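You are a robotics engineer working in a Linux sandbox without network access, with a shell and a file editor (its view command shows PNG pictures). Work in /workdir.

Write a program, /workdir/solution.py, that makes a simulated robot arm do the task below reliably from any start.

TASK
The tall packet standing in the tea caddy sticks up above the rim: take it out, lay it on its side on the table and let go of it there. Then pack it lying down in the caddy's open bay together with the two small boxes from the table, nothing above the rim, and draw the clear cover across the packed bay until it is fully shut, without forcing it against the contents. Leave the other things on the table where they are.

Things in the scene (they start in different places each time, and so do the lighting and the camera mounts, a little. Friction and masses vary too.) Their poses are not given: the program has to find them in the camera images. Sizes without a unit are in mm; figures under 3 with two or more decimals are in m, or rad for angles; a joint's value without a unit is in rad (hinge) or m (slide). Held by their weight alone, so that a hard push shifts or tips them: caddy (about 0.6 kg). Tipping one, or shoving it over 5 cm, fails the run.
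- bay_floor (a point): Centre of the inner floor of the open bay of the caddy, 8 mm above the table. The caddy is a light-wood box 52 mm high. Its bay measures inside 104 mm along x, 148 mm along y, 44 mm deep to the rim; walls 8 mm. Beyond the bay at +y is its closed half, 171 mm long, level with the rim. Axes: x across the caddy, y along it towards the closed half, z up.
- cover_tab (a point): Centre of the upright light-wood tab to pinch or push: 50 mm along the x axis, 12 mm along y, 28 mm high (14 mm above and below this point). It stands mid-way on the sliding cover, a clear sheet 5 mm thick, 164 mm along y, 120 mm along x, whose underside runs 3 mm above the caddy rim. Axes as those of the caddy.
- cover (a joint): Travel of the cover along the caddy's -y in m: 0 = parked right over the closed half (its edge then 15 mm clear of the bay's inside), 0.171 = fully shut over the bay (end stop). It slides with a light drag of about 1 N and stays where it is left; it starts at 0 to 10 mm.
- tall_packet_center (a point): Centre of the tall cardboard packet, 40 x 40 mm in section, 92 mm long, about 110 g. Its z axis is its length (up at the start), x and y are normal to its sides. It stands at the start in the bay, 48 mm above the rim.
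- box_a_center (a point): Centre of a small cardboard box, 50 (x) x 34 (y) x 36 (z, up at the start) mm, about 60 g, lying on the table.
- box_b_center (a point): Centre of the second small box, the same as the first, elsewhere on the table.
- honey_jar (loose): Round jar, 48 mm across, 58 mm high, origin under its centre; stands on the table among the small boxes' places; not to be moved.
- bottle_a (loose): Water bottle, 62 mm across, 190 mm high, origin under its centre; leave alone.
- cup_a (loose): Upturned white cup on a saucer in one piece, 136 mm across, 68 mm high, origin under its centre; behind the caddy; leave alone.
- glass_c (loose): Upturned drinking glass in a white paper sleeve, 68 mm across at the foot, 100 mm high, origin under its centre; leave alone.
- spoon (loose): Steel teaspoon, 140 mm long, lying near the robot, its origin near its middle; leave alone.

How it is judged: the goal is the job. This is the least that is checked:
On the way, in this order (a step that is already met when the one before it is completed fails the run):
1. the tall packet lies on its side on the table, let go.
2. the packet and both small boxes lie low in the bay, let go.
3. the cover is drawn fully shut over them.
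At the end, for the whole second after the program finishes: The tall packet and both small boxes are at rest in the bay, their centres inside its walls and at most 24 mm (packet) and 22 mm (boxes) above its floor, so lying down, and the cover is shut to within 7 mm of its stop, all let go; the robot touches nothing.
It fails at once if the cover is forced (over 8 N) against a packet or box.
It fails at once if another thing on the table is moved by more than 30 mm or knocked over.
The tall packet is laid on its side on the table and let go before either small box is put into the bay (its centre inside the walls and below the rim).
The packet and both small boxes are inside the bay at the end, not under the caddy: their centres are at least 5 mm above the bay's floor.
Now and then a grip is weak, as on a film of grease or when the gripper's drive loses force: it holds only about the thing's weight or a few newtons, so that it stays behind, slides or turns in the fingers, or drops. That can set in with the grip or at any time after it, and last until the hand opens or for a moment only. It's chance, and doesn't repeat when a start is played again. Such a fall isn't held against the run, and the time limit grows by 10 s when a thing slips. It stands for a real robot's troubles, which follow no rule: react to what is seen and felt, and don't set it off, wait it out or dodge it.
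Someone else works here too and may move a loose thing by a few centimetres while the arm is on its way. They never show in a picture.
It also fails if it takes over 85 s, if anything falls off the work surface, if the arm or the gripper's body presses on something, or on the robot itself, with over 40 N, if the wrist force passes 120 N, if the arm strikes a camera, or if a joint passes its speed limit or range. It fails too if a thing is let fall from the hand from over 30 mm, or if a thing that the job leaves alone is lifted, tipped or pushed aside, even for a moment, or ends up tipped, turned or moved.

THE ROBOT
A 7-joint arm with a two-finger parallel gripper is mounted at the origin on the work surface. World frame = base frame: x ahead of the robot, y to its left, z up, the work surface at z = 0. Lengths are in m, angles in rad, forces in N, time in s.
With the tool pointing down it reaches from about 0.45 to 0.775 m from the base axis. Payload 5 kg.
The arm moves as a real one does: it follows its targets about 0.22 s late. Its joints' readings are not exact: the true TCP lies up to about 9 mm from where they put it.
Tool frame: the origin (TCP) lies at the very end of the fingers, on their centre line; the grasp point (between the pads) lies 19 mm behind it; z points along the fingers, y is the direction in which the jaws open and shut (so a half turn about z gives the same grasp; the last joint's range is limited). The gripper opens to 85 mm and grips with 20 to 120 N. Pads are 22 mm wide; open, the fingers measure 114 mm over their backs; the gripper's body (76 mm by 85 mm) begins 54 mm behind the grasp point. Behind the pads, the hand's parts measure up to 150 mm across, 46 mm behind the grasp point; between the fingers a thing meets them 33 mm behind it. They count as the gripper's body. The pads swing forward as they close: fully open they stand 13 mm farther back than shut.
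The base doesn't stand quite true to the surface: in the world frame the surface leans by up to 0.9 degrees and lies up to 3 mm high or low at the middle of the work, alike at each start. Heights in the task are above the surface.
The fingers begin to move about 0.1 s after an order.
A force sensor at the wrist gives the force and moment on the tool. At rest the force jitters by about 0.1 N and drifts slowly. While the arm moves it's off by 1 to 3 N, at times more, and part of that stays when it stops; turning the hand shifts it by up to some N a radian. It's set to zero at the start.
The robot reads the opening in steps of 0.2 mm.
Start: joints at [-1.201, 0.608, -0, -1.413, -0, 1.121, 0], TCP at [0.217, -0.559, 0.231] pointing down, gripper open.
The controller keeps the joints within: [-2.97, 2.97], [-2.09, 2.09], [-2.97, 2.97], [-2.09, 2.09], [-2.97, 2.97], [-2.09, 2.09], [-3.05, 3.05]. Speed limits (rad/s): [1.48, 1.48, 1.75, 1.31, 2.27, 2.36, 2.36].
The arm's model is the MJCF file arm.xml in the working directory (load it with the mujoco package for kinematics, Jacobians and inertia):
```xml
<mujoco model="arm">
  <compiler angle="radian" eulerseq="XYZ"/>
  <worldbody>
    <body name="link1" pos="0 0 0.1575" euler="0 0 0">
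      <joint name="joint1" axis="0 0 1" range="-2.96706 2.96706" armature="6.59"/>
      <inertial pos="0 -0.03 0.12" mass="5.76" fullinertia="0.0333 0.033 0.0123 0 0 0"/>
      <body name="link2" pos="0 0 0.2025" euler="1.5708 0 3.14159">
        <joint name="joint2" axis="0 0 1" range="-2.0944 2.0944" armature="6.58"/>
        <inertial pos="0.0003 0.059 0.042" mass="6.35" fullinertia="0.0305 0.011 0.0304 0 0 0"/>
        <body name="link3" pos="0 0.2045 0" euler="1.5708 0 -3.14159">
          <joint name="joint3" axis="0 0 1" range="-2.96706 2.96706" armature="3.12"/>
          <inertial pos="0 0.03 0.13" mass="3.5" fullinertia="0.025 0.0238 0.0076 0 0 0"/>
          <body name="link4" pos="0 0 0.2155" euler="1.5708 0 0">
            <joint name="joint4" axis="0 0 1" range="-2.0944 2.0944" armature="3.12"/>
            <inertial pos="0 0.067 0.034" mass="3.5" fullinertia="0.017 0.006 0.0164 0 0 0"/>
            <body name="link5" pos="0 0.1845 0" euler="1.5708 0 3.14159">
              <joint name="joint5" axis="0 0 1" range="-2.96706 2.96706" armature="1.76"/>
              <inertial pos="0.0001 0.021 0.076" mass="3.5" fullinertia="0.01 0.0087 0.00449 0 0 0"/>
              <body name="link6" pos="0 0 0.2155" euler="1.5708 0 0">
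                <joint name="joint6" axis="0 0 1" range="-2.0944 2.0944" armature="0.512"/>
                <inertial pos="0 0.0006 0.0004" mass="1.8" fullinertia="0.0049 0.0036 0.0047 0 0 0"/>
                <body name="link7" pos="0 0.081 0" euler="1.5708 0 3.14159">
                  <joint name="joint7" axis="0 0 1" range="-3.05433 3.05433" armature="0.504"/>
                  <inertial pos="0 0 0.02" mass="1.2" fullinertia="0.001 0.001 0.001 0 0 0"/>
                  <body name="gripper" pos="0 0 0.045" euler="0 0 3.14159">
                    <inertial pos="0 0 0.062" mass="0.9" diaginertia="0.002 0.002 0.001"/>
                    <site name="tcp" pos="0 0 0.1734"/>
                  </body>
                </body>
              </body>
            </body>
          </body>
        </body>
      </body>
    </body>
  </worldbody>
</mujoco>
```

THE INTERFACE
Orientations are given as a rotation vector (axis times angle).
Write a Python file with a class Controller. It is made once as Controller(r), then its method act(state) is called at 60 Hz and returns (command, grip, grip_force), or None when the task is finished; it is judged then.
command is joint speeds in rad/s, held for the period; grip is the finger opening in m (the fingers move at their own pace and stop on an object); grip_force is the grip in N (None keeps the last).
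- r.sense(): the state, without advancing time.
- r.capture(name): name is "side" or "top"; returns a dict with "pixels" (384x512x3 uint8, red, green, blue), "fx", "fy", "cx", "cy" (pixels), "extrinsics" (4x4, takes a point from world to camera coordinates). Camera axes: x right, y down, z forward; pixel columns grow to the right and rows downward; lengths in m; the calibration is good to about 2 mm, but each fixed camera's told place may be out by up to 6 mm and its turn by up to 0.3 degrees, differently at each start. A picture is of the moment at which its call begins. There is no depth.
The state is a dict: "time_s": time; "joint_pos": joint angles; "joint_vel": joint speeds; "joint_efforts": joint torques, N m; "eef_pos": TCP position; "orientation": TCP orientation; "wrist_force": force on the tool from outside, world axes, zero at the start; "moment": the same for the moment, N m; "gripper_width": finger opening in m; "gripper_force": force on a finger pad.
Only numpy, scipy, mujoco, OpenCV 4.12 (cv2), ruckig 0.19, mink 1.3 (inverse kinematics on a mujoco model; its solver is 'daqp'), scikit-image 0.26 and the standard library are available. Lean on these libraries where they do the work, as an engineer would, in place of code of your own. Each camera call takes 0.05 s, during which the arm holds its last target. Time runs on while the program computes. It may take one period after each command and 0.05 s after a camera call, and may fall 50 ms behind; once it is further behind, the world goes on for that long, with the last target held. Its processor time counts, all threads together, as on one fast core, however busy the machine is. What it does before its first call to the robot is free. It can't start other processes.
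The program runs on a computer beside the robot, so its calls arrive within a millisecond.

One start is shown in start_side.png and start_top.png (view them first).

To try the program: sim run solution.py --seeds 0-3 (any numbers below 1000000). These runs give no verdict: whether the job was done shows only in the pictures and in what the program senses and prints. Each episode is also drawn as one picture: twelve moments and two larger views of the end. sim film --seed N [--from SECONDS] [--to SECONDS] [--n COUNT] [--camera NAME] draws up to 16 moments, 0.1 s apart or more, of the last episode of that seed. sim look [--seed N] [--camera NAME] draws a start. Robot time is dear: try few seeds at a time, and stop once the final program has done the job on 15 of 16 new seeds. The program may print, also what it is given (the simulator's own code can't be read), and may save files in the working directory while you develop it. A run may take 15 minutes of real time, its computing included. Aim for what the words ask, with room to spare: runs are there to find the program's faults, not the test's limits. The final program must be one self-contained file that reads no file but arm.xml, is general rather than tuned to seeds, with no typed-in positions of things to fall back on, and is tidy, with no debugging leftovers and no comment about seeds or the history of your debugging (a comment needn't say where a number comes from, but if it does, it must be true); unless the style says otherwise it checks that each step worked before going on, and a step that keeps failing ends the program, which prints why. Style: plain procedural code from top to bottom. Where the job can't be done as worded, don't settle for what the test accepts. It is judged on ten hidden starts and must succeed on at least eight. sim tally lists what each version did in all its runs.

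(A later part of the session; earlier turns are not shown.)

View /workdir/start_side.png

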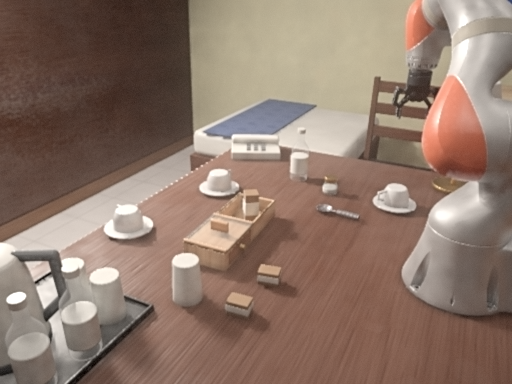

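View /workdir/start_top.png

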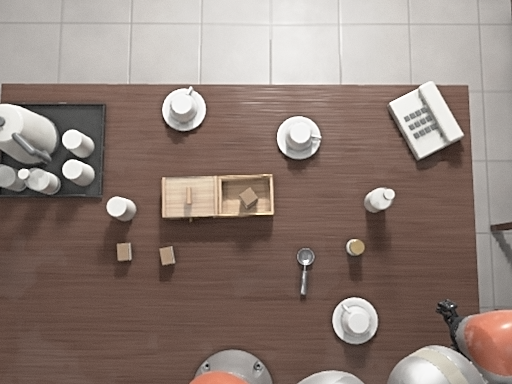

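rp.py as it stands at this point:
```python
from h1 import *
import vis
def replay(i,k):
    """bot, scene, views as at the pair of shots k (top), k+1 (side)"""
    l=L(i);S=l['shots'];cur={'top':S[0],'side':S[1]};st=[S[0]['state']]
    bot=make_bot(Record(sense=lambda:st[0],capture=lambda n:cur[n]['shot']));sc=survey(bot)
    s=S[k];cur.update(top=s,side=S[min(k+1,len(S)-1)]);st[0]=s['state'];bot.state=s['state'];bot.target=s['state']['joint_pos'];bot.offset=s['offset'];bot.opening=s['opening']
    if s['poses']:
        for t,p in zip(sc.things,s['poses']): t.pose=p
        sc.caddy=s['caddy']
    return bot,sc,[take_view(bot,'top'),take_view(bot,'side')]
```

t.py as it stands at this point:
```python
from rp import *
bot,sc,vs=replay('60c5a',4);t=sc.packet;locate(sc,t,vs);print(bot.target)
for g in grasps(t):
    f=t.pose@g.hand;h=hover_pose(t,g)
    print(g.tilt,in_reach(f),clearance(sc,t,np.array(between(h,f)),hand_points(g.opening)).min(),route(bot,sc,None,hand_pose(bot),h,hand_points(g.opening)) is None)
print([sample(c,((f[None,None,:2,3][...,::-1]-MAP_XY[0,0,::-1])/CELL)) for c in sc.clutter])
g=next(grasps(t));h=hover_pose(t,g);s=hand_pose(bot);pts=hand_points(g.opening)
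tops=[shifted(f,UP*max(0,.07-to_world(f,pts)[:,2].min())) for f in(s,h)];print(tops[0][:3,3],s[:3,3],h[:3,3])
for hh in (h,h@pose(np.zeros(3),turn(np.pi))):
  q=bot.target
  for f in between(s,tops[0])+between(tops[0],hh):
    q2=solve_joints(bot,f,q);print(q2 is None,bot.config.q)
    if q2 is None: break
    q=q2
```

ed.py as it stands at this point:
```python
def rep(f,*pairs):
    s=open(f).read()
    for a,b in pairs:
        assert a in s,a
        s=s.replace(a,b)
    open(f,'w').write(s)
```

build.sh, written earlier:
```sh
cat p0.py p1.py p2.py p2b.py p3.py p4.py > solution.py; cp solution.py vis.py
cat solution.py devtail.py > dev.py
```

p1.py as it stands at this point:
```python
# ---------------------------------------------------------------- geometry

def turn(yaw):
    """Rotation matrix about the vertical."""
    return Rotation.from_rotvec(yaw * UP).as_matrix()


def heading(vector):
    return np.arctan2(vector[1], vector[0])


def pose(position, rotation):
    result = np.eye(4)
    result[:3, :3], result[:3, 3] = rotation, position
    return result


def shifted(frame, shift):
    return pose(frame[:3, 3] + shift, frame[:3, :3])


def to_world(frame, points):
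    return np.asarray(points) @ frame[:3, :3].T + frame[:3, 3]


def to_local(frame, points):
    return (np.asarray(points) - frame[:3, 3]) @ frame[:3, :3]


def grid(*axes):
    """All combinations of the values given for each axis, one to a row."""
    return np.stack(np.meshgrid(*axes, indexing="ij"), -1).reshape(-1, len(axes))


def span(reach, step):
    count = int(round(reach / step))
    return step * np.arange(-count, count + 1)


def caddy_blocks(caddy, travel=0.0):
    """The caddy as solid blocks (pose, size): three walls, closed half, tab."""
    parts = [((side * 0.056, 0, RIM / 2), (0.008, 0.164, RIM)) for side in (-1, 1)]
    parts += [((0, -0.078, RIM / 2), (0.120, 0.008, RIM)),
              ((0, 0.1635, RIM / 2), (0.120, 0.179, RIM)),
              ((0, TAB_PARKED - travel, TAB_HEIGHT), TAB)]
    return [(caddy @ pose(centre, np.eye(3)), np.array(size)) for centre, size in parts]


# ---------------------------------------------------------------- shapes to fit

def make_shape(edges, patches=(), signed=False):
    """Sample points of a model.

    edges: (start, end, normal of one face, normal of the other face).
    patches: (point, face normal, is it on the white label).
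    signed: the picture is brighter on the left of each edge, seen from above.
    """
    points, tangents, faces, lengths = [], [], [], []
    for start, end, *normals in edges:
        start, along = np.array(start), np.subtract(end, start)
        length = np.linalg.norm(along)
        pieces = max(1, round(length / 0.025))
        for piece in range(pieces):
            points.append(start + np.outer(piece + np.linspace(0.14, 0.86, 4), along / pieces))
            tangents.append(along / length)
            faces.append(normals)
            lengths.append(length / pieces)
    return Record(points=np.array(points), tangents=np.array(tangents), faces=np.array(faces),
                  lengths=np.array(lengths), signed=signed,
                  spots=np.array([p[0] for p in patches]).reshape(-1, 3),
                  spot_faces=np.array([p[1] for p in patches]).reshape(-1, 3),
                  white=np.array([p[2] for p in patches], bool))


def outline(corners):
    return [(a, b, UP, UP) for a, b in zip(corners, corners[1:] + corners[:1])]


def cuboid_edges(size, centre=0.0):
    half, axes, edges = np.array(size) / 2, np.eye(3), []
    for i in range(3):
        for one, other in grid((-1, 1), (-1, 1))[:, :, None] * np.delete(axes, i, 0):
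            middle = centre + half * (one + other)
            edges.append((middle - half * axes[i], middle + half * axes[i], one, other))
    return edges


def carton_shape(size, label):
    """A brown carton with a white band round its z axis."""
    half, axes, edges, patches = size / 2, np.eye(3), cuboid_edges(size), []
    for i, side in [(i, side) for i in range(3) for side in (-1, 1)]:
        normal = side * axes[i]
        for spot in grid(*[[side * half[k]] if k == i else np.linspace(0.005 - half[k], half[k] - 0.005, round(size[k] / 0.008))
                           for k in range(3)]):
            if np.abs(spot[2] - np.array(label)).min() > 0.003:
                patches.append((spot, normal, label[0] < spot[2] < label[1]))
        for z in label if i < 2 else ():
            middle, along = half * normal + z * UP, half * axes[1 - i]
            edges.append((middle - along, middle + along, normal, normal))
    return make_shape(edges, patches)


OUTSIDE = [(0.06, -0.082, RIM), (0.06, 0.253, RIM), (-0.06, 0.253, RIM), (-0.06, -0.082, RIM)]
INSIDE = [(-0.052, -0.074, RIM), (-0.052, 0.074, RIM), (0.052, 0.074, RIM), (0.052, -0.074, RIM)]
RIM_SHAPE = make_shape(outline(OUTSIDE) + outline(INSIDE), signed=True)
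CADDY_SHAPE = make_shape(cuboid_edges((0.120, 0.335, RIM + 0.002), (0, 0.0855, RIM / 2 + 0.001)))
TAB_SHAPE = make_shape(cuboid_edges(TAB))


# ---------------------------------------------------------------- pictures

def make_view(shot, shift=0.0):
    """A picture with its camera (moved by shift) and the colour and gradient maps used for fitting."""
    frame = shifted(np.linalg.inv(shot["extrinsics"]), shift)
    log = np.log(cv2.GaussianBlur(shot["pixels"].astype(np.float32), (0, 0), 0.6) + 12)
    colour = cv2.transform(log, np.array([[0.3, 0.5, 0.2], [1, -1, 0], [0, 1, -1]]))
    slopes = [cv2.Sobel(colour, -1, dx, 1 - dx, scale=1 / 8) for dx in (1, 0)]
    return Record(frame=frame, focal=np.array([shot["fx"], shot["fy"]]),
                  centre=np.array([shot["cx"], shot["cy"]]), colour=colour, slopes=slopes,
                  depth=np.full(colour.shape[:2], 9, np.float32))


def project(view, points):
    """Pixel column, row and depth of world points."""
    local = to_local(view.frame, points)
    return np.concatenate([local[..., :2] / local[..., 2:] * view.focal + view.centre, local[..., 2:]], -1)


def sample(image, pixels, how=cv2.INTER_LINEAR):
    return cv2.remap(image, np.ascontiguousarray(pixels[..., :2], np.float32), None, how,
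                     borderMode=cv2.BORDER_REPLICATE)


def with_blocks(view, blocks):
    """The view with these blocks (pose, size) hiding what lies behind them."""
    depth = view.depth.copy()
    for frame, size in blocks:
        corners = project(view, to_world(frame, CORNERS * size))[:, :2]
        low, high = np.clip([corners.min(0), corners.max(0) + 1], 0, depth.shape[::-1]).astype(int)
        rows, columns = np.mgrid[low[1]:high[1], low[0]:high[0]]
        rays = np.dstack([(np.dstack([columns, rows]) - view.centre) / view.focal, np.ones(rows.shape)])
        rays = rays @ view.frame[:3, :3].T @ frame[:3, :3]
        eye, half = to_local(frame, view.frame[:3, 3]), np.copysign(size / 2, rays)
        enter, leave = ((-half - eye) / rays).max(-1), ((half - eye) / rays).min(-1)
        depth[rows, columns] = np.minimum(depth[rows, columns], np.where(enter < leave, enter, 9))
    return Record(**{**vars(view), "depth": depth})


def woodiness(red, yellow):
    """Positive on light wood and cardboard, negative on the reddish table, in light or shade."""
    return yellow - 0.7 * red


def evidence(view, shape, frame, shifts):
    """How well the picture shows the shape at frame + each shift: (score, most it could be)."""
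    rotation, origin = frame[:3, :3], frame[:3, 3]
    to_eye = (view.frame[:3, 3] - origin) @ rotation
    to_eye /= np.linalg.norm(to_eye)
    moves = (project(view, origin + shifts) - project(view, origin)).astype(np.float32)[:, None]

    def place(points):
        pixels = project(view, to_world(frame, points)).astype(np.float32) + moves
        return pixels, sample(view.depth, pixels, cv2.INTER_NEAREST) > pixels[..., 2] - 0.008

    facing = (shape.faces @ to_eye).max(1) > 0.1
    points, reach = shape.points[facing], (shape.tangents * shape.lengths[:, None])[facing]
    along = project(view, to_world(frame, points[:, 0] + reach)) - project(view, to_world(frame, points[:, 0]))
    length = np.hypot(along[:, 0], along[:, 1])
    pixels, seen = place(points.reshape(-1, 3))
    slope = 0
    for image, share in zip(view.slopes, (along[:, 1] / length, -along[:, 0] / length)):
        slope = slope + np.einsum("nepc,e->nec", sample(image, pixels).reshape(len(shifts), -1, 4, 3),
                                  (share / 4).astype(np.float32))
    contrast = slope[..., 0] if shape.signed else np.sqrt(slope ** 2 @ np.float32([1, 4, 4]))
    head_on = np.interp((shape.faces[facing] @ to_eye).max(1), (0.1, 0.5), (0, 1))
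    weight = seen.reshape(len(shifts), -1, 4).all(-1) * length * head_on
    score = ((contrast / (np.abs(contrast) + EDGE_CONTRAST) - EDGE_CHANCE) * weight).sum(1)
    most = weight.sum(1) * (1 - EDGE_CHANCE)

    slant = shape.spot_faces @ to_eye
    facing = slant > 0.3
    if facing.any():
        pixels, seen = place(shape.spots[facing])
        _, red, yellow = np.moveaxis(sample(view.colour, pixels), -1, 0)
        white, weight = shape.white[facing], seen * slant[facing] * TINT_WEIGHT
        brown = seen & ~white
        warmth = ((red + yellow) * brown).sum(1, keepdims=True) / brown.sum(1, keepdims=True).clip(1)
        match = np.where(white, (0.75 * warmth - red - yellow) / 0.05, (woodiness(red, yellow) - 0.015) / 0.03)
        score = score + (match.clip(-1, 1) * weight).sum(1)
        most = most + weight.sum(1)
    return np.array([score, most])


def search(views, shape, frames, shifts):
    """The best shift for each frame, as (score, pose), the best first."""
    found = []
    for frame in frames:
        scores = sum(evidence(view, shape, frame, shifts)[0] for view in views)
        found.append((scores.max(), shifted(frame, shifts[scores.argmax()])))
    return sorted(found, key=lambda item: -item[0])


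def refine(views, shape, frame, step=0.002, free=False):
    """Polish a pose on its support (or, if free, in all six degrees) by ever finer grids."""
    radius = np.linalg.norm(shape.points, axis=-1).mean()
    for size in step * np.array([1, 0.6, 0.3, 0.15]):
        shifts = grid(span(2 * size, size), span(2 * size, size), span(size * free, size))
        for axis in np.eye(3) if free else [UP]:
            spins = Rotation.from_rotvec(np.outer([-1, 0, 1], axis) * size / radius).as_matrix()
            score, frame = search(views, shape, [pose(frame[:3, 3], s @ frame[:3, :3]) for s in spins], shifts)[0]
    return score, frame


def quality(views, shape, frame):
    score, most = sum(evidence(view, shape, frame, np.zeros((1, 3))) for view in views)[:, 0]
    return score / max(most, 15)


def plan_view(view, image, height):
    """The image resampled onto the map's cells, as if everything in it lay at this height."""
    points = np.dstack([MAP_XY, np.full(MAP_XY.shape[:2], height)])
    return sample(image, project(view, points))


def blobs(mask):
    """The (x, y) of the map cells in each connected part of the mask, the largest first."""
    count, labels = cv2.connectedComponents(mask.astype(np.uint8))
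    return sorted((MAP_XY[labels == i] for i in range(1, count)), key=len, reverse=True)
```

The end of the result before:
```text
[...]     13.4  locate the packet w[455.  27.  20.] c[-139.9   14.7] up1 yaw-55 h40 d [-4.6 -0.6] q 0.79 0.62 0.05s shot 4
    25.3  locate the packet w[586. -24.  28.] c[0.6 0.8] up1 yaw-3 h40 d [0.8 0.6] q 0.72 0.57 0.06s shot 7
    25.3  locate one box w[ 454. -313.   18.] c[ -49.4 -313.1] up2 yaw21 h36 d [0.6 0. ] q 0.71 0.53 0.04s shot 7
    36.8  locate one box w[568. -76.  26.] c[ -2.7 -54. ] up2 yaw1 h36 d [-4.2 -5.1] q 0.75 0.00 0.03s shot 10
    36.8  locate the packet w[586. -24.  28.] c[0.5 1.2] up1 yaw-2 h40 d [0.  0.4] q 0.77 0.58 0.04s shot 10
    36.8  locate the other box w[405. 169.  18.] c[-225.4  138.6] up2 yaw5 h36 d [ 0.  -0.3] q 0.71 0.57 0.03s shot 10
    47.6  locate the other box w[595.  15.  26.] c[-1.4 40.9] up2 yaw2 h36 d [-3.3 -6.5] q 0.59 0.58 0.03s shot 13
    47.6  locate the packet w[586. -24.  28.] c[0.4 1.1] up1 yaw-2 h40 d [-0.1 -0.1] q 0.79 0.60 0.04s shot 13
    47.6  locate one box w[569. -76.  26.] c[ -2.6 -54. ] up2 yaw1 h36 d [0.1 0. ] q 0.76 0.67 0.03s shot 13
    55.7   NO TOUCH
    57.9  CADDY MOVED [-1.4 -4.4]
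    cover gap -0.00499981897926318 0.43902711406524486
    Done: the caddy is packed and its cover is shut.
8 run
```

```bash
cd /workdir; cat > an.py <<'E'
from rp import *
from scipy.optimize import least_squares
import glob,os
ids=[os.path.basename(f)[:5] for f in glob.glob('logs/*.pkl')]
for i in ('aeaf6','d43e5','60c5a'):
    l=L(i);c=l['shots'][-1]['caddy'];off=l['shots'][-1]['offset'];T=l['states'][-1][0]['time_s']
    rows=[(s['time_s'],to_local(c,s['eef_pos']-off)[1]*1e3-17,s['wrist_force']@c[:3,1]) for s,_,_ in l['states'] if T-8<s['time_s']<T-2][::7]
    print(i,' '.join('%.0f:%.1f'%r[1:] for r in rows))
M=mujoco.MjModel.from_xml_path('arm.xml');D=mujoco.MjData(M)
def fk(q): D.qpos[:]=q;mujoco.mj_kinematics(M,D);return pose(D.site_xpos[0].copy(),D.site_xmat[0].reshape(3,3).copy())
data=[]
for n,i in enumerate(ids):
    l=L(i);S=l['states'];t=np.array([s[0]['time_s'] for s in S]);ev=l['ev'];tp=tf=None
    for e in ev:
        if e[1][0]==' pick' and e[1][1] is None: tp=e[0];tf=None
        if e[1][0].startswith('  felt'): tf=e[0]
        if e[1][0]==' locate' and tp and tf:
            k=e[1][-1];name=e[1][1];j=0 if 'packet' in name else 1 if name.startswith('one') else 2
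            before=[s for s in l['shots'] if s['state']['time_s']<tp][-1]['poses'][j]
            if k+2<len(l['shots']):
                a=np.searchsorted(t,tf);f0=S[a-25][0]['wrist_force'][2];b=next((x for x in range(a-25,a) if S[x][0]['wrist_force'][2]-f0>2),a-10)
                data.append((n,j,S[np.searchsorted(t,tp)][0]['joint_pos'],S[b][0]['joint_pos'],before[:3,3],l['shots'][k+2]['poses'][j][:3,3]))
            tp=None
pickle.dump(data,open('land.pkl','wb'));N=len(ids);print(N,len(data))
def res(x,shared,own):
    dq=x[:7];tab=x[7:10];E=x[10:].reshape(N,11);r=[]
    for n,j,q0,q1,p0,p1 in data:
        e=E[n];d=dq*shared+e[4:]*own
        def true(p):
            u=p[:2]-(.5,0);h=tab[0]+tab[1:]@u
            return np.r_[p[:2]+e[:2]+e[2]*np.array([-u[1],u[0]])+(e[3]-h/1.5)*(p[:2]-(.34,-.06)),p[2]+h]
        r.append(to_world(fk(q1+d),to_local(fk(q0+d),true(p0))*(1,0,1))-true(p1))
    return np.r_[np.ravel(r)/.001,dq/.01,tab/(.003,.012,.012),(E/np.r_[.005,.005,.003,.002,[.003]*7]).ravel()]
for sh,own in((0,0),(1,0),(0,1),(1,1)):
    r=least_squares(res,np.zeros(10+11*N),args=(sh,own),max_nfev=4);R=r.fun[:3*len(data)].reshape(-1,3)
    print(sh,own,'cost %.0f'%r.cost,'rms',R.std(0),'dq mrad',r.x[:7]*1e3,'tab',r.x[7:10]*1e3)
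    if sh and not own: print(np.c_[[d[:2] for d in data],R][np.abs(R).max(1)>1.8]);print(r.x[10:].reshape(N,11)[:,:4]*1e3)
E
python an.py
```

```text
aeaf6 183:0.6 183:0.7 183:-0.1 183:0.4 183:0.5 183:-0.0 183:0.0 183:0.3 181:0.9 176:1.3 169:0.3 161:0.6 153:2.0 145:2.2 136:0.8 128:2.0 120:2.7 112:1.8 104:1.9 96:1.8 87:1.8 79:0.8 71:1.5 63:1.2 55:2.0 47:1.6 38:1.3 30:0.9 22:0.6 15:0.9 10:0.8 9:0.8 8:0.9 8:1.1 8:1.1 8:1.2 7:1.4 6:1.3 5:1.3 4:0.9 3:1.0 1:1.1 0:1.0 -1:1.2 -2:0.7 -3:1.2 -4:1.7 -5:1.8 -6:1.6 -6:1.8 -6:1.7 -6:0.6
d43e5 183:1.4 183:0.5 183:1.6 183:1.6 183:0.6 183:0.7 183:0.8 183:0.9 182:1.2 178:0.9 171:1.3 163:1.8 155:2.1 147:2.4 139:0.9 131:0.6 122:1.7 114:2.2 106:2.3 98:1.1 90:3.0 82:1.7 73:2.0 65:3.3 57:2.3 49:2.1 41:2.5 33:2.4 24:2.5 17:2.4 11:1.0 9:1.4 8:1.8 8:1.8 8:1.8 8:1.7 7:1.6 6:1.4 5:1.8 4:1.8 3:1.4 2:1.2 1:2.4 -1:2.5 -2:2.6 -3:2.7 -4:2.3 -5:2.6 -6:2.4 -6:2.4 -6:2.5 -6:2.4
60c5a 180:0.6 182:0.3 183:0.1 183:-0.2 183:0.0 183:0.0 183:0.0 183:0.0 183:-0.3 183:-0.4 183:0.0 183:-0.3 183:0.0 183:0.1 182:0.5 180:0.6 174:0.5 166:1.4 158:1.7 150:1.7 142:0.5 134:1.9 126:1.0 118:0.7 110:1.7 101:1.7 93:1.7 85:0.7 77:0.9 69:1.1 61:1.1 52:0.5 44:1.3 36:1.6 28:0.7 20:0.9 13:0.1 10:0.6 8:0.9 8:0.9 8:1.1 8:0.9 8:1.0 7:0.8 6:1.2 5:0.6 3:0.5 2:0.9 1:1.0 0:1.3 1:-0.1 2:-1.0
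11 44
0 0 cost 280 rms [1.35  2.457 1.453] dq mrad [0. 0. 0. 0. 0. 0. 0.] tab [ 0.973 18.916  4.336]
1 0 cost 166 rms [0.912 1.915 1.245] dq mrad [-8.733 12.26   6.892 -1.813  2.523  1.977 -5.277] tab [-2.824 10.395  4.351]
[[ 0.     2.     0.26   2.696 -0.973]
 [ 1.     2.    -0.09  -0.25   3.662]
 [ 4.     2.     1.752  5.722 -0.634]
 [ 5.     2.     0.378  3.662 -0.703]
 [ 8.     2.    -0.544  3.868 -0.557]
 [ 9.     0.     1.897  0.983  3.618]
 [ 9.     1.     0.718  3.598 -0.574]
 [10.     0.    -3.173 -0.214  0.38 ]
 [10.     1.     1.919  7.495 -0.083]
 [10.     2.    -1.539 -4.447  5.942]]
[[-0.866 -0.252 -0.445  3.01 ]
 [-1.753  2.394  2.58  -1.699]
 [-2.295  4.497 -1.247 -1.279]
 [ 6.587  0.468  0.631 -0.907]
 [-1.745 -3.492 11.427 -2.084]
 [-0.966 -0.801 -0.799  2.093]
 [-8.115 -2.035 -1.473 -0.878]
 [-8.624 -2.791 -0.199  1.277]
 [-0.647  2.516 -2.737  1.23 ]
 [ 3.474 -1.506  0.454  2.612]
 [ 2.605  3.721 -7.865 -3.074]]
0 1 cost 188 rms [0.814 1.837 1.267] dq mrad [0. 0. 0. 0. 0. 0. 0.] tab [ 0.165 14.695  4.221]
1 1 cost 136 rms [0.698 1.651 1.194] dq mrad [-10.498  13.205   9.355  -1.636   0.505   0.478  -3.767] tab [-4.074  9.6    4.172]
```

```bash
cd /workdir; cat > t.py <<'E'
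from rp import *
out=[]
for i in ('aeaf6','9840f','60c5a','08dbe','8f427','ccfad'):
    l=L(i);S=l['shots'];row=[]
    k=len(S)-2;ks=[k-2,k]
    for kk,po in ((k-2,S[k]['poses']),(k,None)):
        s=S[kk];v=make_view(s['shot']);c=S[k]['caddy'];o=project(v,c[:3,3]+UP*.04)[:2].astype(int)-36
        im=cv2.resize(s['shot']['pixels'][o[1]+8:o[1]+64,o[0]:o[0]+72],None,fx=6,fy=6,interpolation=cv2.INTER_CUBIC)
        if po:
            raw=im.copy();row.append(raw)
            for p,sz in zip(po,(PACKET,BOX,BOX)): draw(im,v,p,sz,6,o+(0,8))
        row.append(im)
    p=min(S[2]['poses'][1:],key=lambda p:p[1,3]);row.append(crop(S[0]['shot'],make_view(S[0]['shot']),p,BOX,14,12))
    out.append(np.hstack(row))
cv2.imwrite('a.png',np.vstack(out)[:,:,::-1])
E
python t.py
```

View /workdir/a.png

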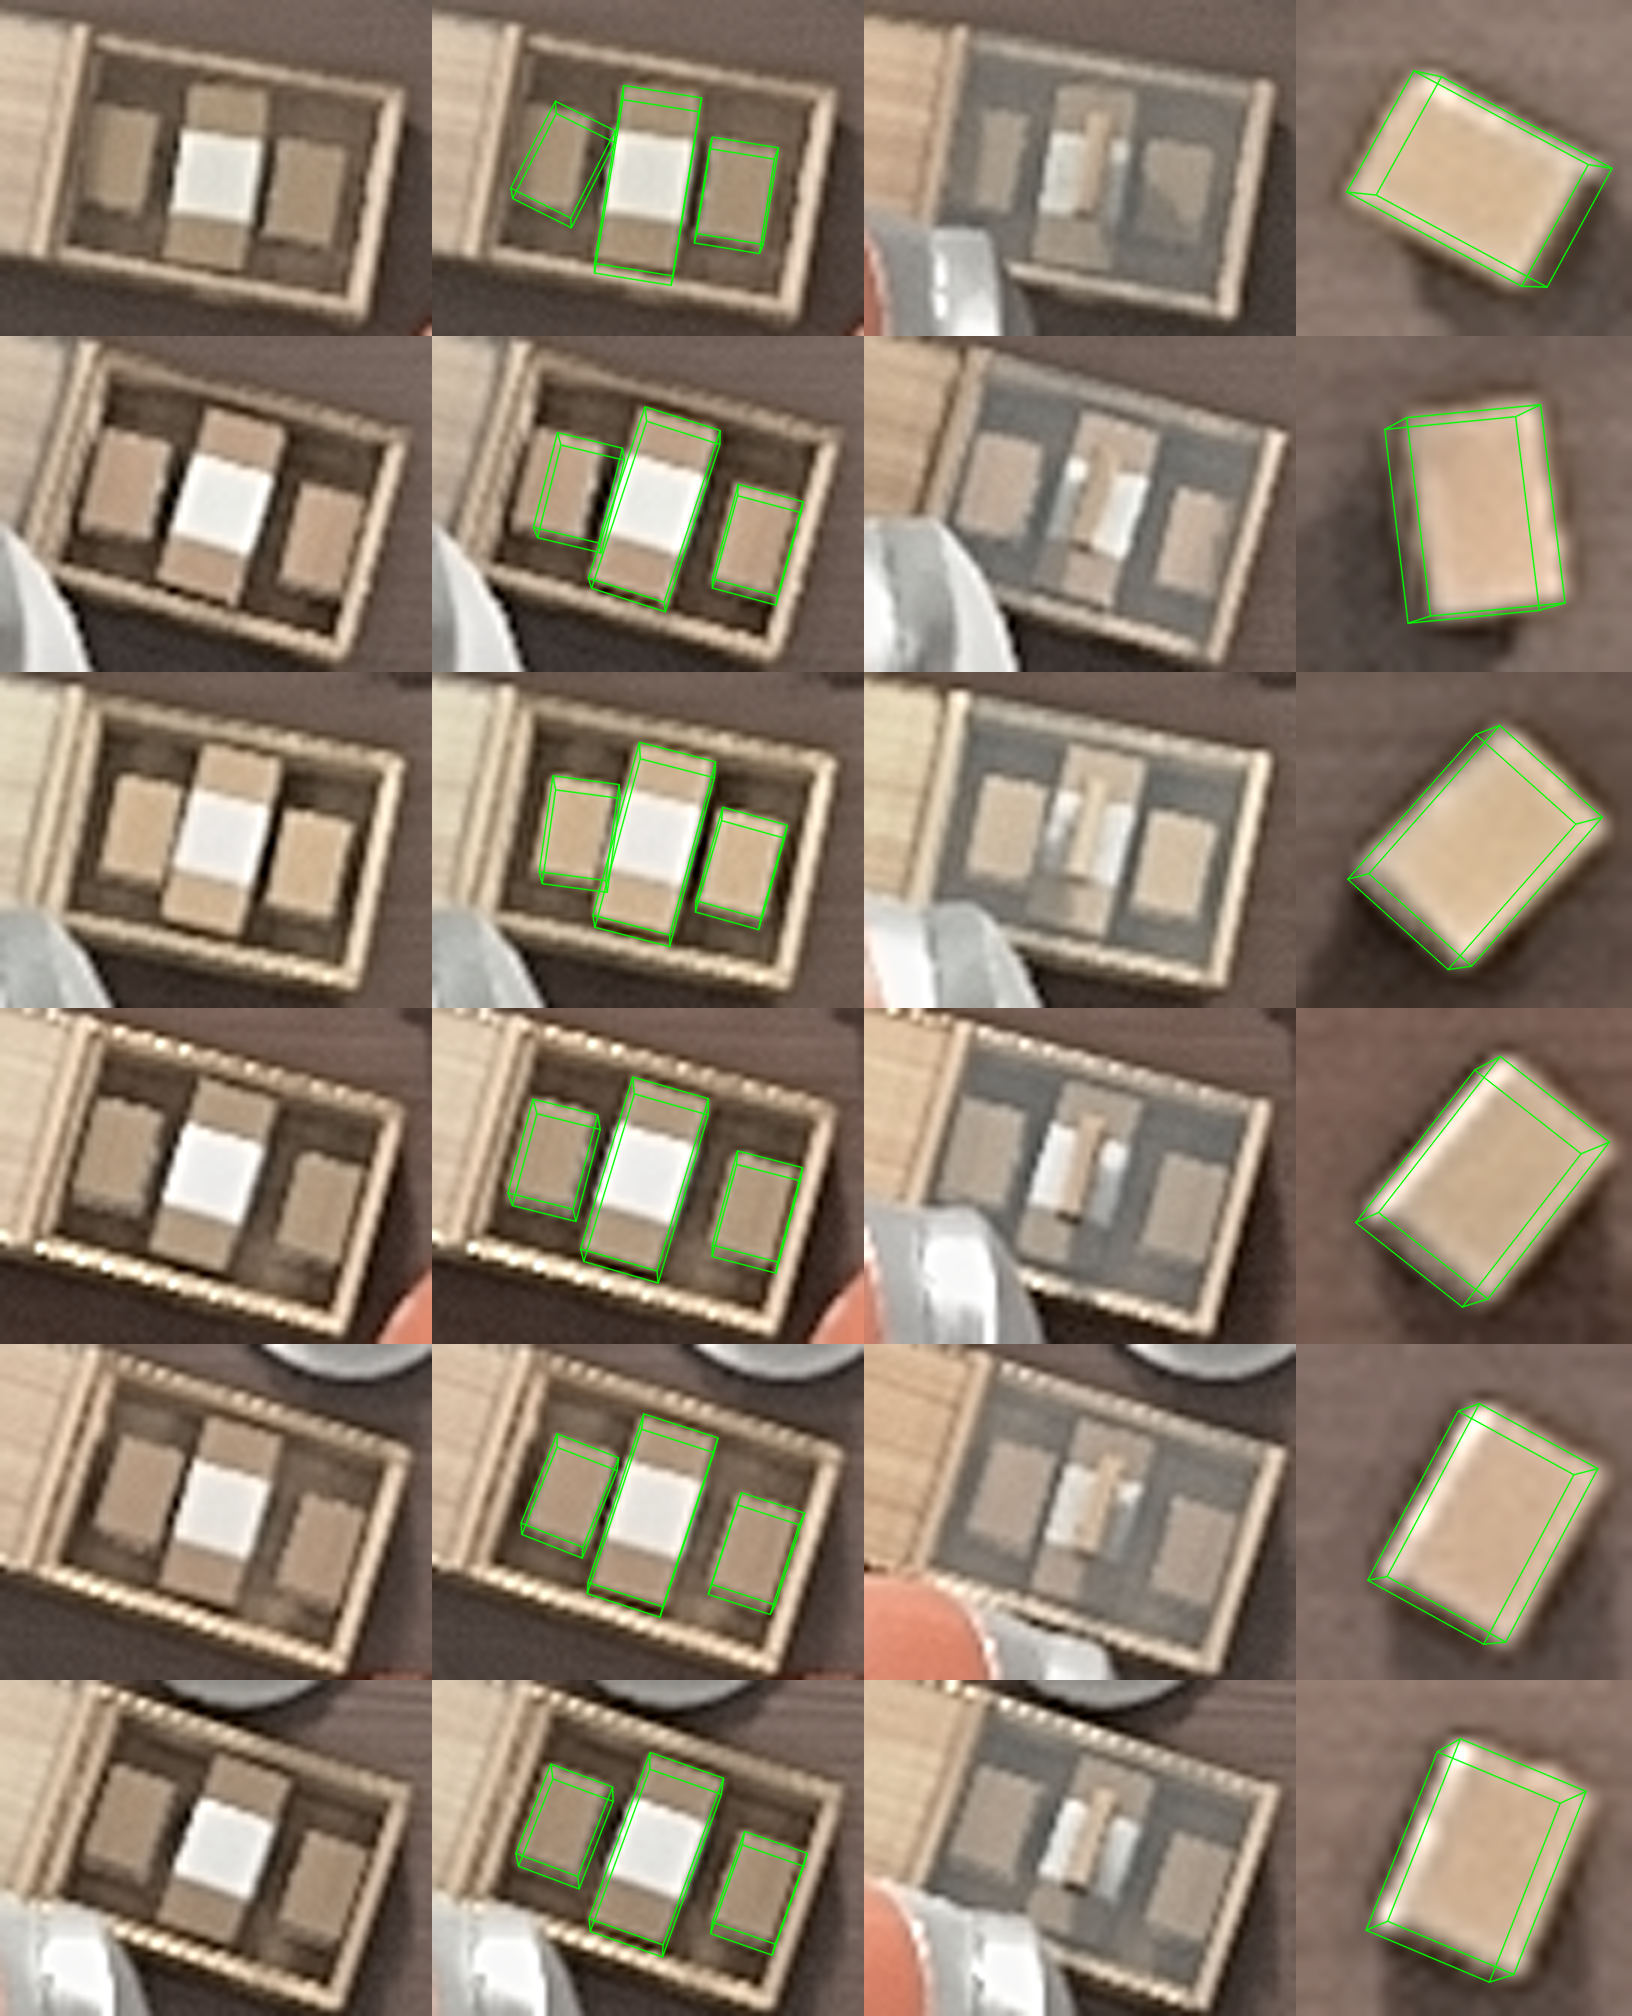

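```bash
cd /workdir; python - <<'E'
from ed import rep
rep('p1.py',("""        _, red, yellow = np.moveaxis(sample(view.colour, pixels), -1, 0)
""","""        light, red, yellow = np.moveaxis(sample(view.colour, pixels), -1, 0)
"""),("""        score = score + (match.clip(-1, 1) * weight).sum(1)
""","""        normals = shape.spot_faces[facing]
        alike = ((normals @ normals.T > 0.5) & (white == white[:, None])).astype(np.float32)
        uneven = np.abs(light - (light * seen) @ alike / (seen @ alike).clip(1)) / 0.08
        score = score + ((match.clip(-1, 1) - uneven.clip(0.3, 3) + 0.3) * weight).sum(1)
"""))
rep('p1.py',("np.linspace(0.005 - half[k], half[k] - 0.005,","np.linspace(0.004 - half[k], half[k] - 0.004,"))
rep('an.py',("""                data.append((n,j,""","""                bot,sc,vs=replay(i,k);track_caddy(sc,vs[0]);th=sc.things[j];locate(sc,th,vs);after=th.pose
                kb=max(x for x,s in enumerate(l['shots'][:-1]) if s['state']['time_s']<tp and s['name']=='top' and l['shots'][x+1]['name']=='side' and x!=2)
                bot,sc,vs=replay(i,kb);th=sc.things[j];th.pose=before;locate(sc,th,vs);
                if quality([with_blocks(vs[0],blocks_except(sc,th))],th.shape,th.pose)>.4 and np.abs(th.pose-before)[:3,3].max()<.004: before=th.pose
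                data.append((n,j,"""),("l['shots'][k+2]['poses'][j][:3,3]))","after[:3,3]))"),("for i in ('aeaf6','d43e5','60c5a'):","for i in ():"))
E
sh build.sh; python an.py; python v3.py | cut -d'|' -f2-
```

```text
11 44
0 0 cost 147 rms [1.09  1.398 1.429] dq mrad [0. 0. 0. 0. 0. 0. 0.] tab [ 0.985 18.209  3.665]
1 0 cost 57 rms [0.588 0.665 1.163] dq mrad [-4.262  7.323  2.498 -3.545  6.058  3.393 -3.325] tab [-0.082 12.164  3.765]
[[ 1.     2.    -0.031 -0.42   3.735]
 [ 9.     0.     2.011 -0.011  1.848]
 [10.     2.     0.667 -0.921  5.934]]
[[ 0.16   0.312  0.01   1.473]
 [-1.441  3.101  2.179 -1.228]
 [-1.639  4.8   -1.812 -1.106]
 [ 7.141  1.293 -1.3   -0.299]
 [-2.034 -3.115  0.209 -0.073]
 [-0.173 -0.476  1.131  0.892]
 [-7.546 -2.009 -1.499 -1.552]
 [-7.778 -2.851  2.187 -0.098]
 [ 0.655  2.918 -1.196 -0.809]
 [ 4.798 -0.888  0.073  0.253]
 [ 0.014  3.862 -0.835  0.585]]
0 1 cost 82 rms [0.572 0.692 1.163] dq mrad [0. 0. 0. 0. 0. 0. 0.] tab [ 0.53  14.911  3.799]
1 1 cost 47 rms [0.433 0.523 1.066] dq mrad [-5.094  8.783  4.142 -2.204  4.939  3.62  -2.014] tab [-0.747 11.721  3.771]
 0.66 0.35 [0. 0.] | 0.68 0.41 [0. 0.] | 0.72 0.44 [0. 3.]
 0.52 0.14 [0. 0.] | 0.68 0.42 [0. 0.] | 0.75 0.22 [-6.  3.]
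 0.53 0.30 [ 0. -3.] | 0.69 0.41 [0. 0.] | 0.64 0.27 [ 0. -3.]
 0.67 0.38 [ 0. -3.] | 0.73 0.45 [0. 0.] | 0.48 0.36 [3. 0.]
 0.62 0.38 [0. 0.] | 0.77 0.36 [0. 0.] | 0.78 0.29 [0. 0.]
 0.65 0.38 [0. 3.] | 0.66 0.34 [-3.  0.] | 0.67 0.25 [0. 0.]
 0.57 0.29 [ 0. -3.] | 0.68 0.47 [0. 0.] | 0.73 0.46 [0. 0.]
 0.60 0.31 [-3. -3.] | 0.69 0.31 [-3.  0.] | 0.57 0.46 [0. 0.]
 0.63 0.33 [0. 0.] | 0.75 0.36 [0. 0.] | 0.69 0.28 [-3.  3.]
 0.68 0.34 [-3.  6.] | 0.72 0.42 [ 0. -3.] | 0.73 0.36 [0. 0.]
 0.67 0.33 [-3.  3.] | 0.68 0.29 [0. 0.] | 0.75 0.31 [0. 0.]
 0.59 0.13 [0. 0.] | 0.64 0.35 [0. 0.] | 0.63 0.33 [0. 0.]
 0.68 0.26 [ 3. -3.] | 0.67 0.24 [ 3. -3.] | 0.65 0.43 [ 0. -3.]
 0.53 0.41 [0. 0.] | 0.61 0.34 [0. 0.] | 0.70 0.34 [0. 0.]
 0.65 0.26 [-3.  0.] | 0.69 0.48 [0. 0.] | 0.75 0.30 [-3.  3.]
 0.60 0.28 [-3.  0.] | 0.67 0.41 [0. 0.] | 0.73 0.17 [-3.  3.]
 0.52 0.42 [-3.  3.] | 0.66 0.47 [0. 0.] | 0.66 0.41 [0. 3.]
 0.72 0.23 [ 3. -6.] | 0.79 0.29 [ 3. -3.] | 0.74 0.45 [0. 0.]
 0.70 0.28 [0. 0.] | 0.68 0.45 [0. 0.] | 0.62 0.21 [0. 0.]
 0.59 0.39 [ 0. -3.] | 0.66 0.41 [0. 0.] | 0.73 0.34 [-3.  0.]
 0.65 0.36 [-3.  0.] | 0.67 0.50 [0. 0.] | 0.72 0.41 [0. 0.]
 0.69 0.43 [ 0. -3.] | 0.72 0.44 [0. 0.] | 0.74 0.46 [0. 0.]
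 0.56 0.49 [0. 0.] | 0.66 0.48 [0. 0.] | 0.66 0.32 [0. 3.]
 0.68 0.33 [0. 3.] | 0.69 0.34 [-3.  3.] | 0.75 0.41 [0. 0.]
```

```bash
cd /workdir; cat > an2.py <<'E'
from rp import *
from scipy.optimize import least_squares, minimize
import glob,os
ids=[os.path.basename(f)[:5] for f in glob.glob('logs/*.pkl')]
src=open('an.py').read();exec(src[src.index('M=mujoco'):src.index('data=[]')]);data=pickle.load(open('land.pkl','rb'));N=len(ids)
exec(src[src.index('def res('):src.index('for sh,own')])
alld=data
def fit_(d):
    global data;data=d
    return least_squares(res,np.zeros(10+11*N),args=(1,0),max_nfev=8,loss='soft_l1',f_scale=1.5).x
for par in (0,1): print('half',par,fit_([d for d in alld if d[0]%2==par])[:10]*1e3)
x=fit_(alld);print(x[:10]*1e3);dq=x[:7];E=x[10:].reshape(N,11)
for q in ([0,.6,0,-1.9,0,.6,0],[.7,.7,0,-1.7,0,.7,0],[0,.8,0,-1.3,0,1,0]): print((fk(q+dq)-fk(np.array(q)))[:3,3]*1e3)
S=[]
for n,i in enumerate(ids):
    for s in L(i)['shots'][2:]:
        if s['name']!='top' or Rotation.from_rotvec(s['state']['orientation']).as_matrix()[2,2]<-.8: continue
        q=s['state']['joint_pos']+dq;u=fk(q)[:2,3]-(.5,0);e=E[n];h=x[7]+x[8:10]@u
        S.append((i,s,q,np.r_[e[:2]+e[2]*np.array([-u[1],u[0]]),h]))
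pickle.dump(S,open('sight.pkl','wb'))
E
python an2.py; cat > an3.py <<'E'
from rp import *
S=pickle.load(open('sight.pkl','rb'))
for i,s,q,off in S:
    st=dict(s['state'],joint_pos=q);b=make_bot(Record(sense=lambda:st));b.offset=off;d=sight_hand(b,make_view(s['shot']));f=hand_pose(b)
    u=f[:2,2]/np.linalg.norm(f[:2,2]);print(i,'%.0f'%st['time_s'],'az %.0f'%np.degrees(heading(u)),None if d is None else np.array([d[:2]@u,d[:2]@(-u[1],u[0])]).round(4)*1e3)
E
python an3.py
```

```text
half 0 [-4.322  8.242  4.706 -2.334  5.296  2.673 -0.081 -1.011 11.42   3.615]
half 1 [-3.918  6.334  1.553 -5.898  5.251  1.51   0.115 -0.133  9.677  3.747]
[-4.855  7.791  2.994 -3.049  5.869  3.464 -2.086 -0.29  10.804  3.731]
[-5.069  0.312 -4.577]
[-3.989 -3.015 -5.171]
[-4.213  0.122 -6.226]
60c5a 3 az 127 [ 1.6 -1.2]
60c5a 13 az -71 [2.2 0.3]
d43e5 3 az 79 [-0.2  1. ]
d43e5 13 az -91 [ 0.1 -4. ]
b644a 3 az 58 [0.8 0.5]
b644a 13 az -111 [ 1.7 -1.5]
f7636 3 az 131 [ 2.3 -2. ]
f7636 13 az -91 [1. 1.]
9840f 3 az 136 [ 0.7 -2.1]
9840f 13 az -71 [ 1.6 -1.6]
8f427 3 az 103 [-0.5 -1.9]
8f427 14 az -71 [2.5 1.2]
f50e1 3 az -52 [-4.  -1.9]
f50e1 14 az 110 [0.1 3.2]
504db 3 az -51 [-4.1 -1.8]
504db 14 az 110 [-3.2  0.1]
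08dbe 3 az 99 [-1.1 -0.8]
08dbe 13 az -71 [-0.9  0.3]
ccfad 4 az -42 [-2.9 -1.2]
ccfad 22 az 70 [ 0.3 -0.9]
aeaf6 3 az 72 [ 2.5 -1.3]
aeaf6 13 az -91 [-1.  1.]
```

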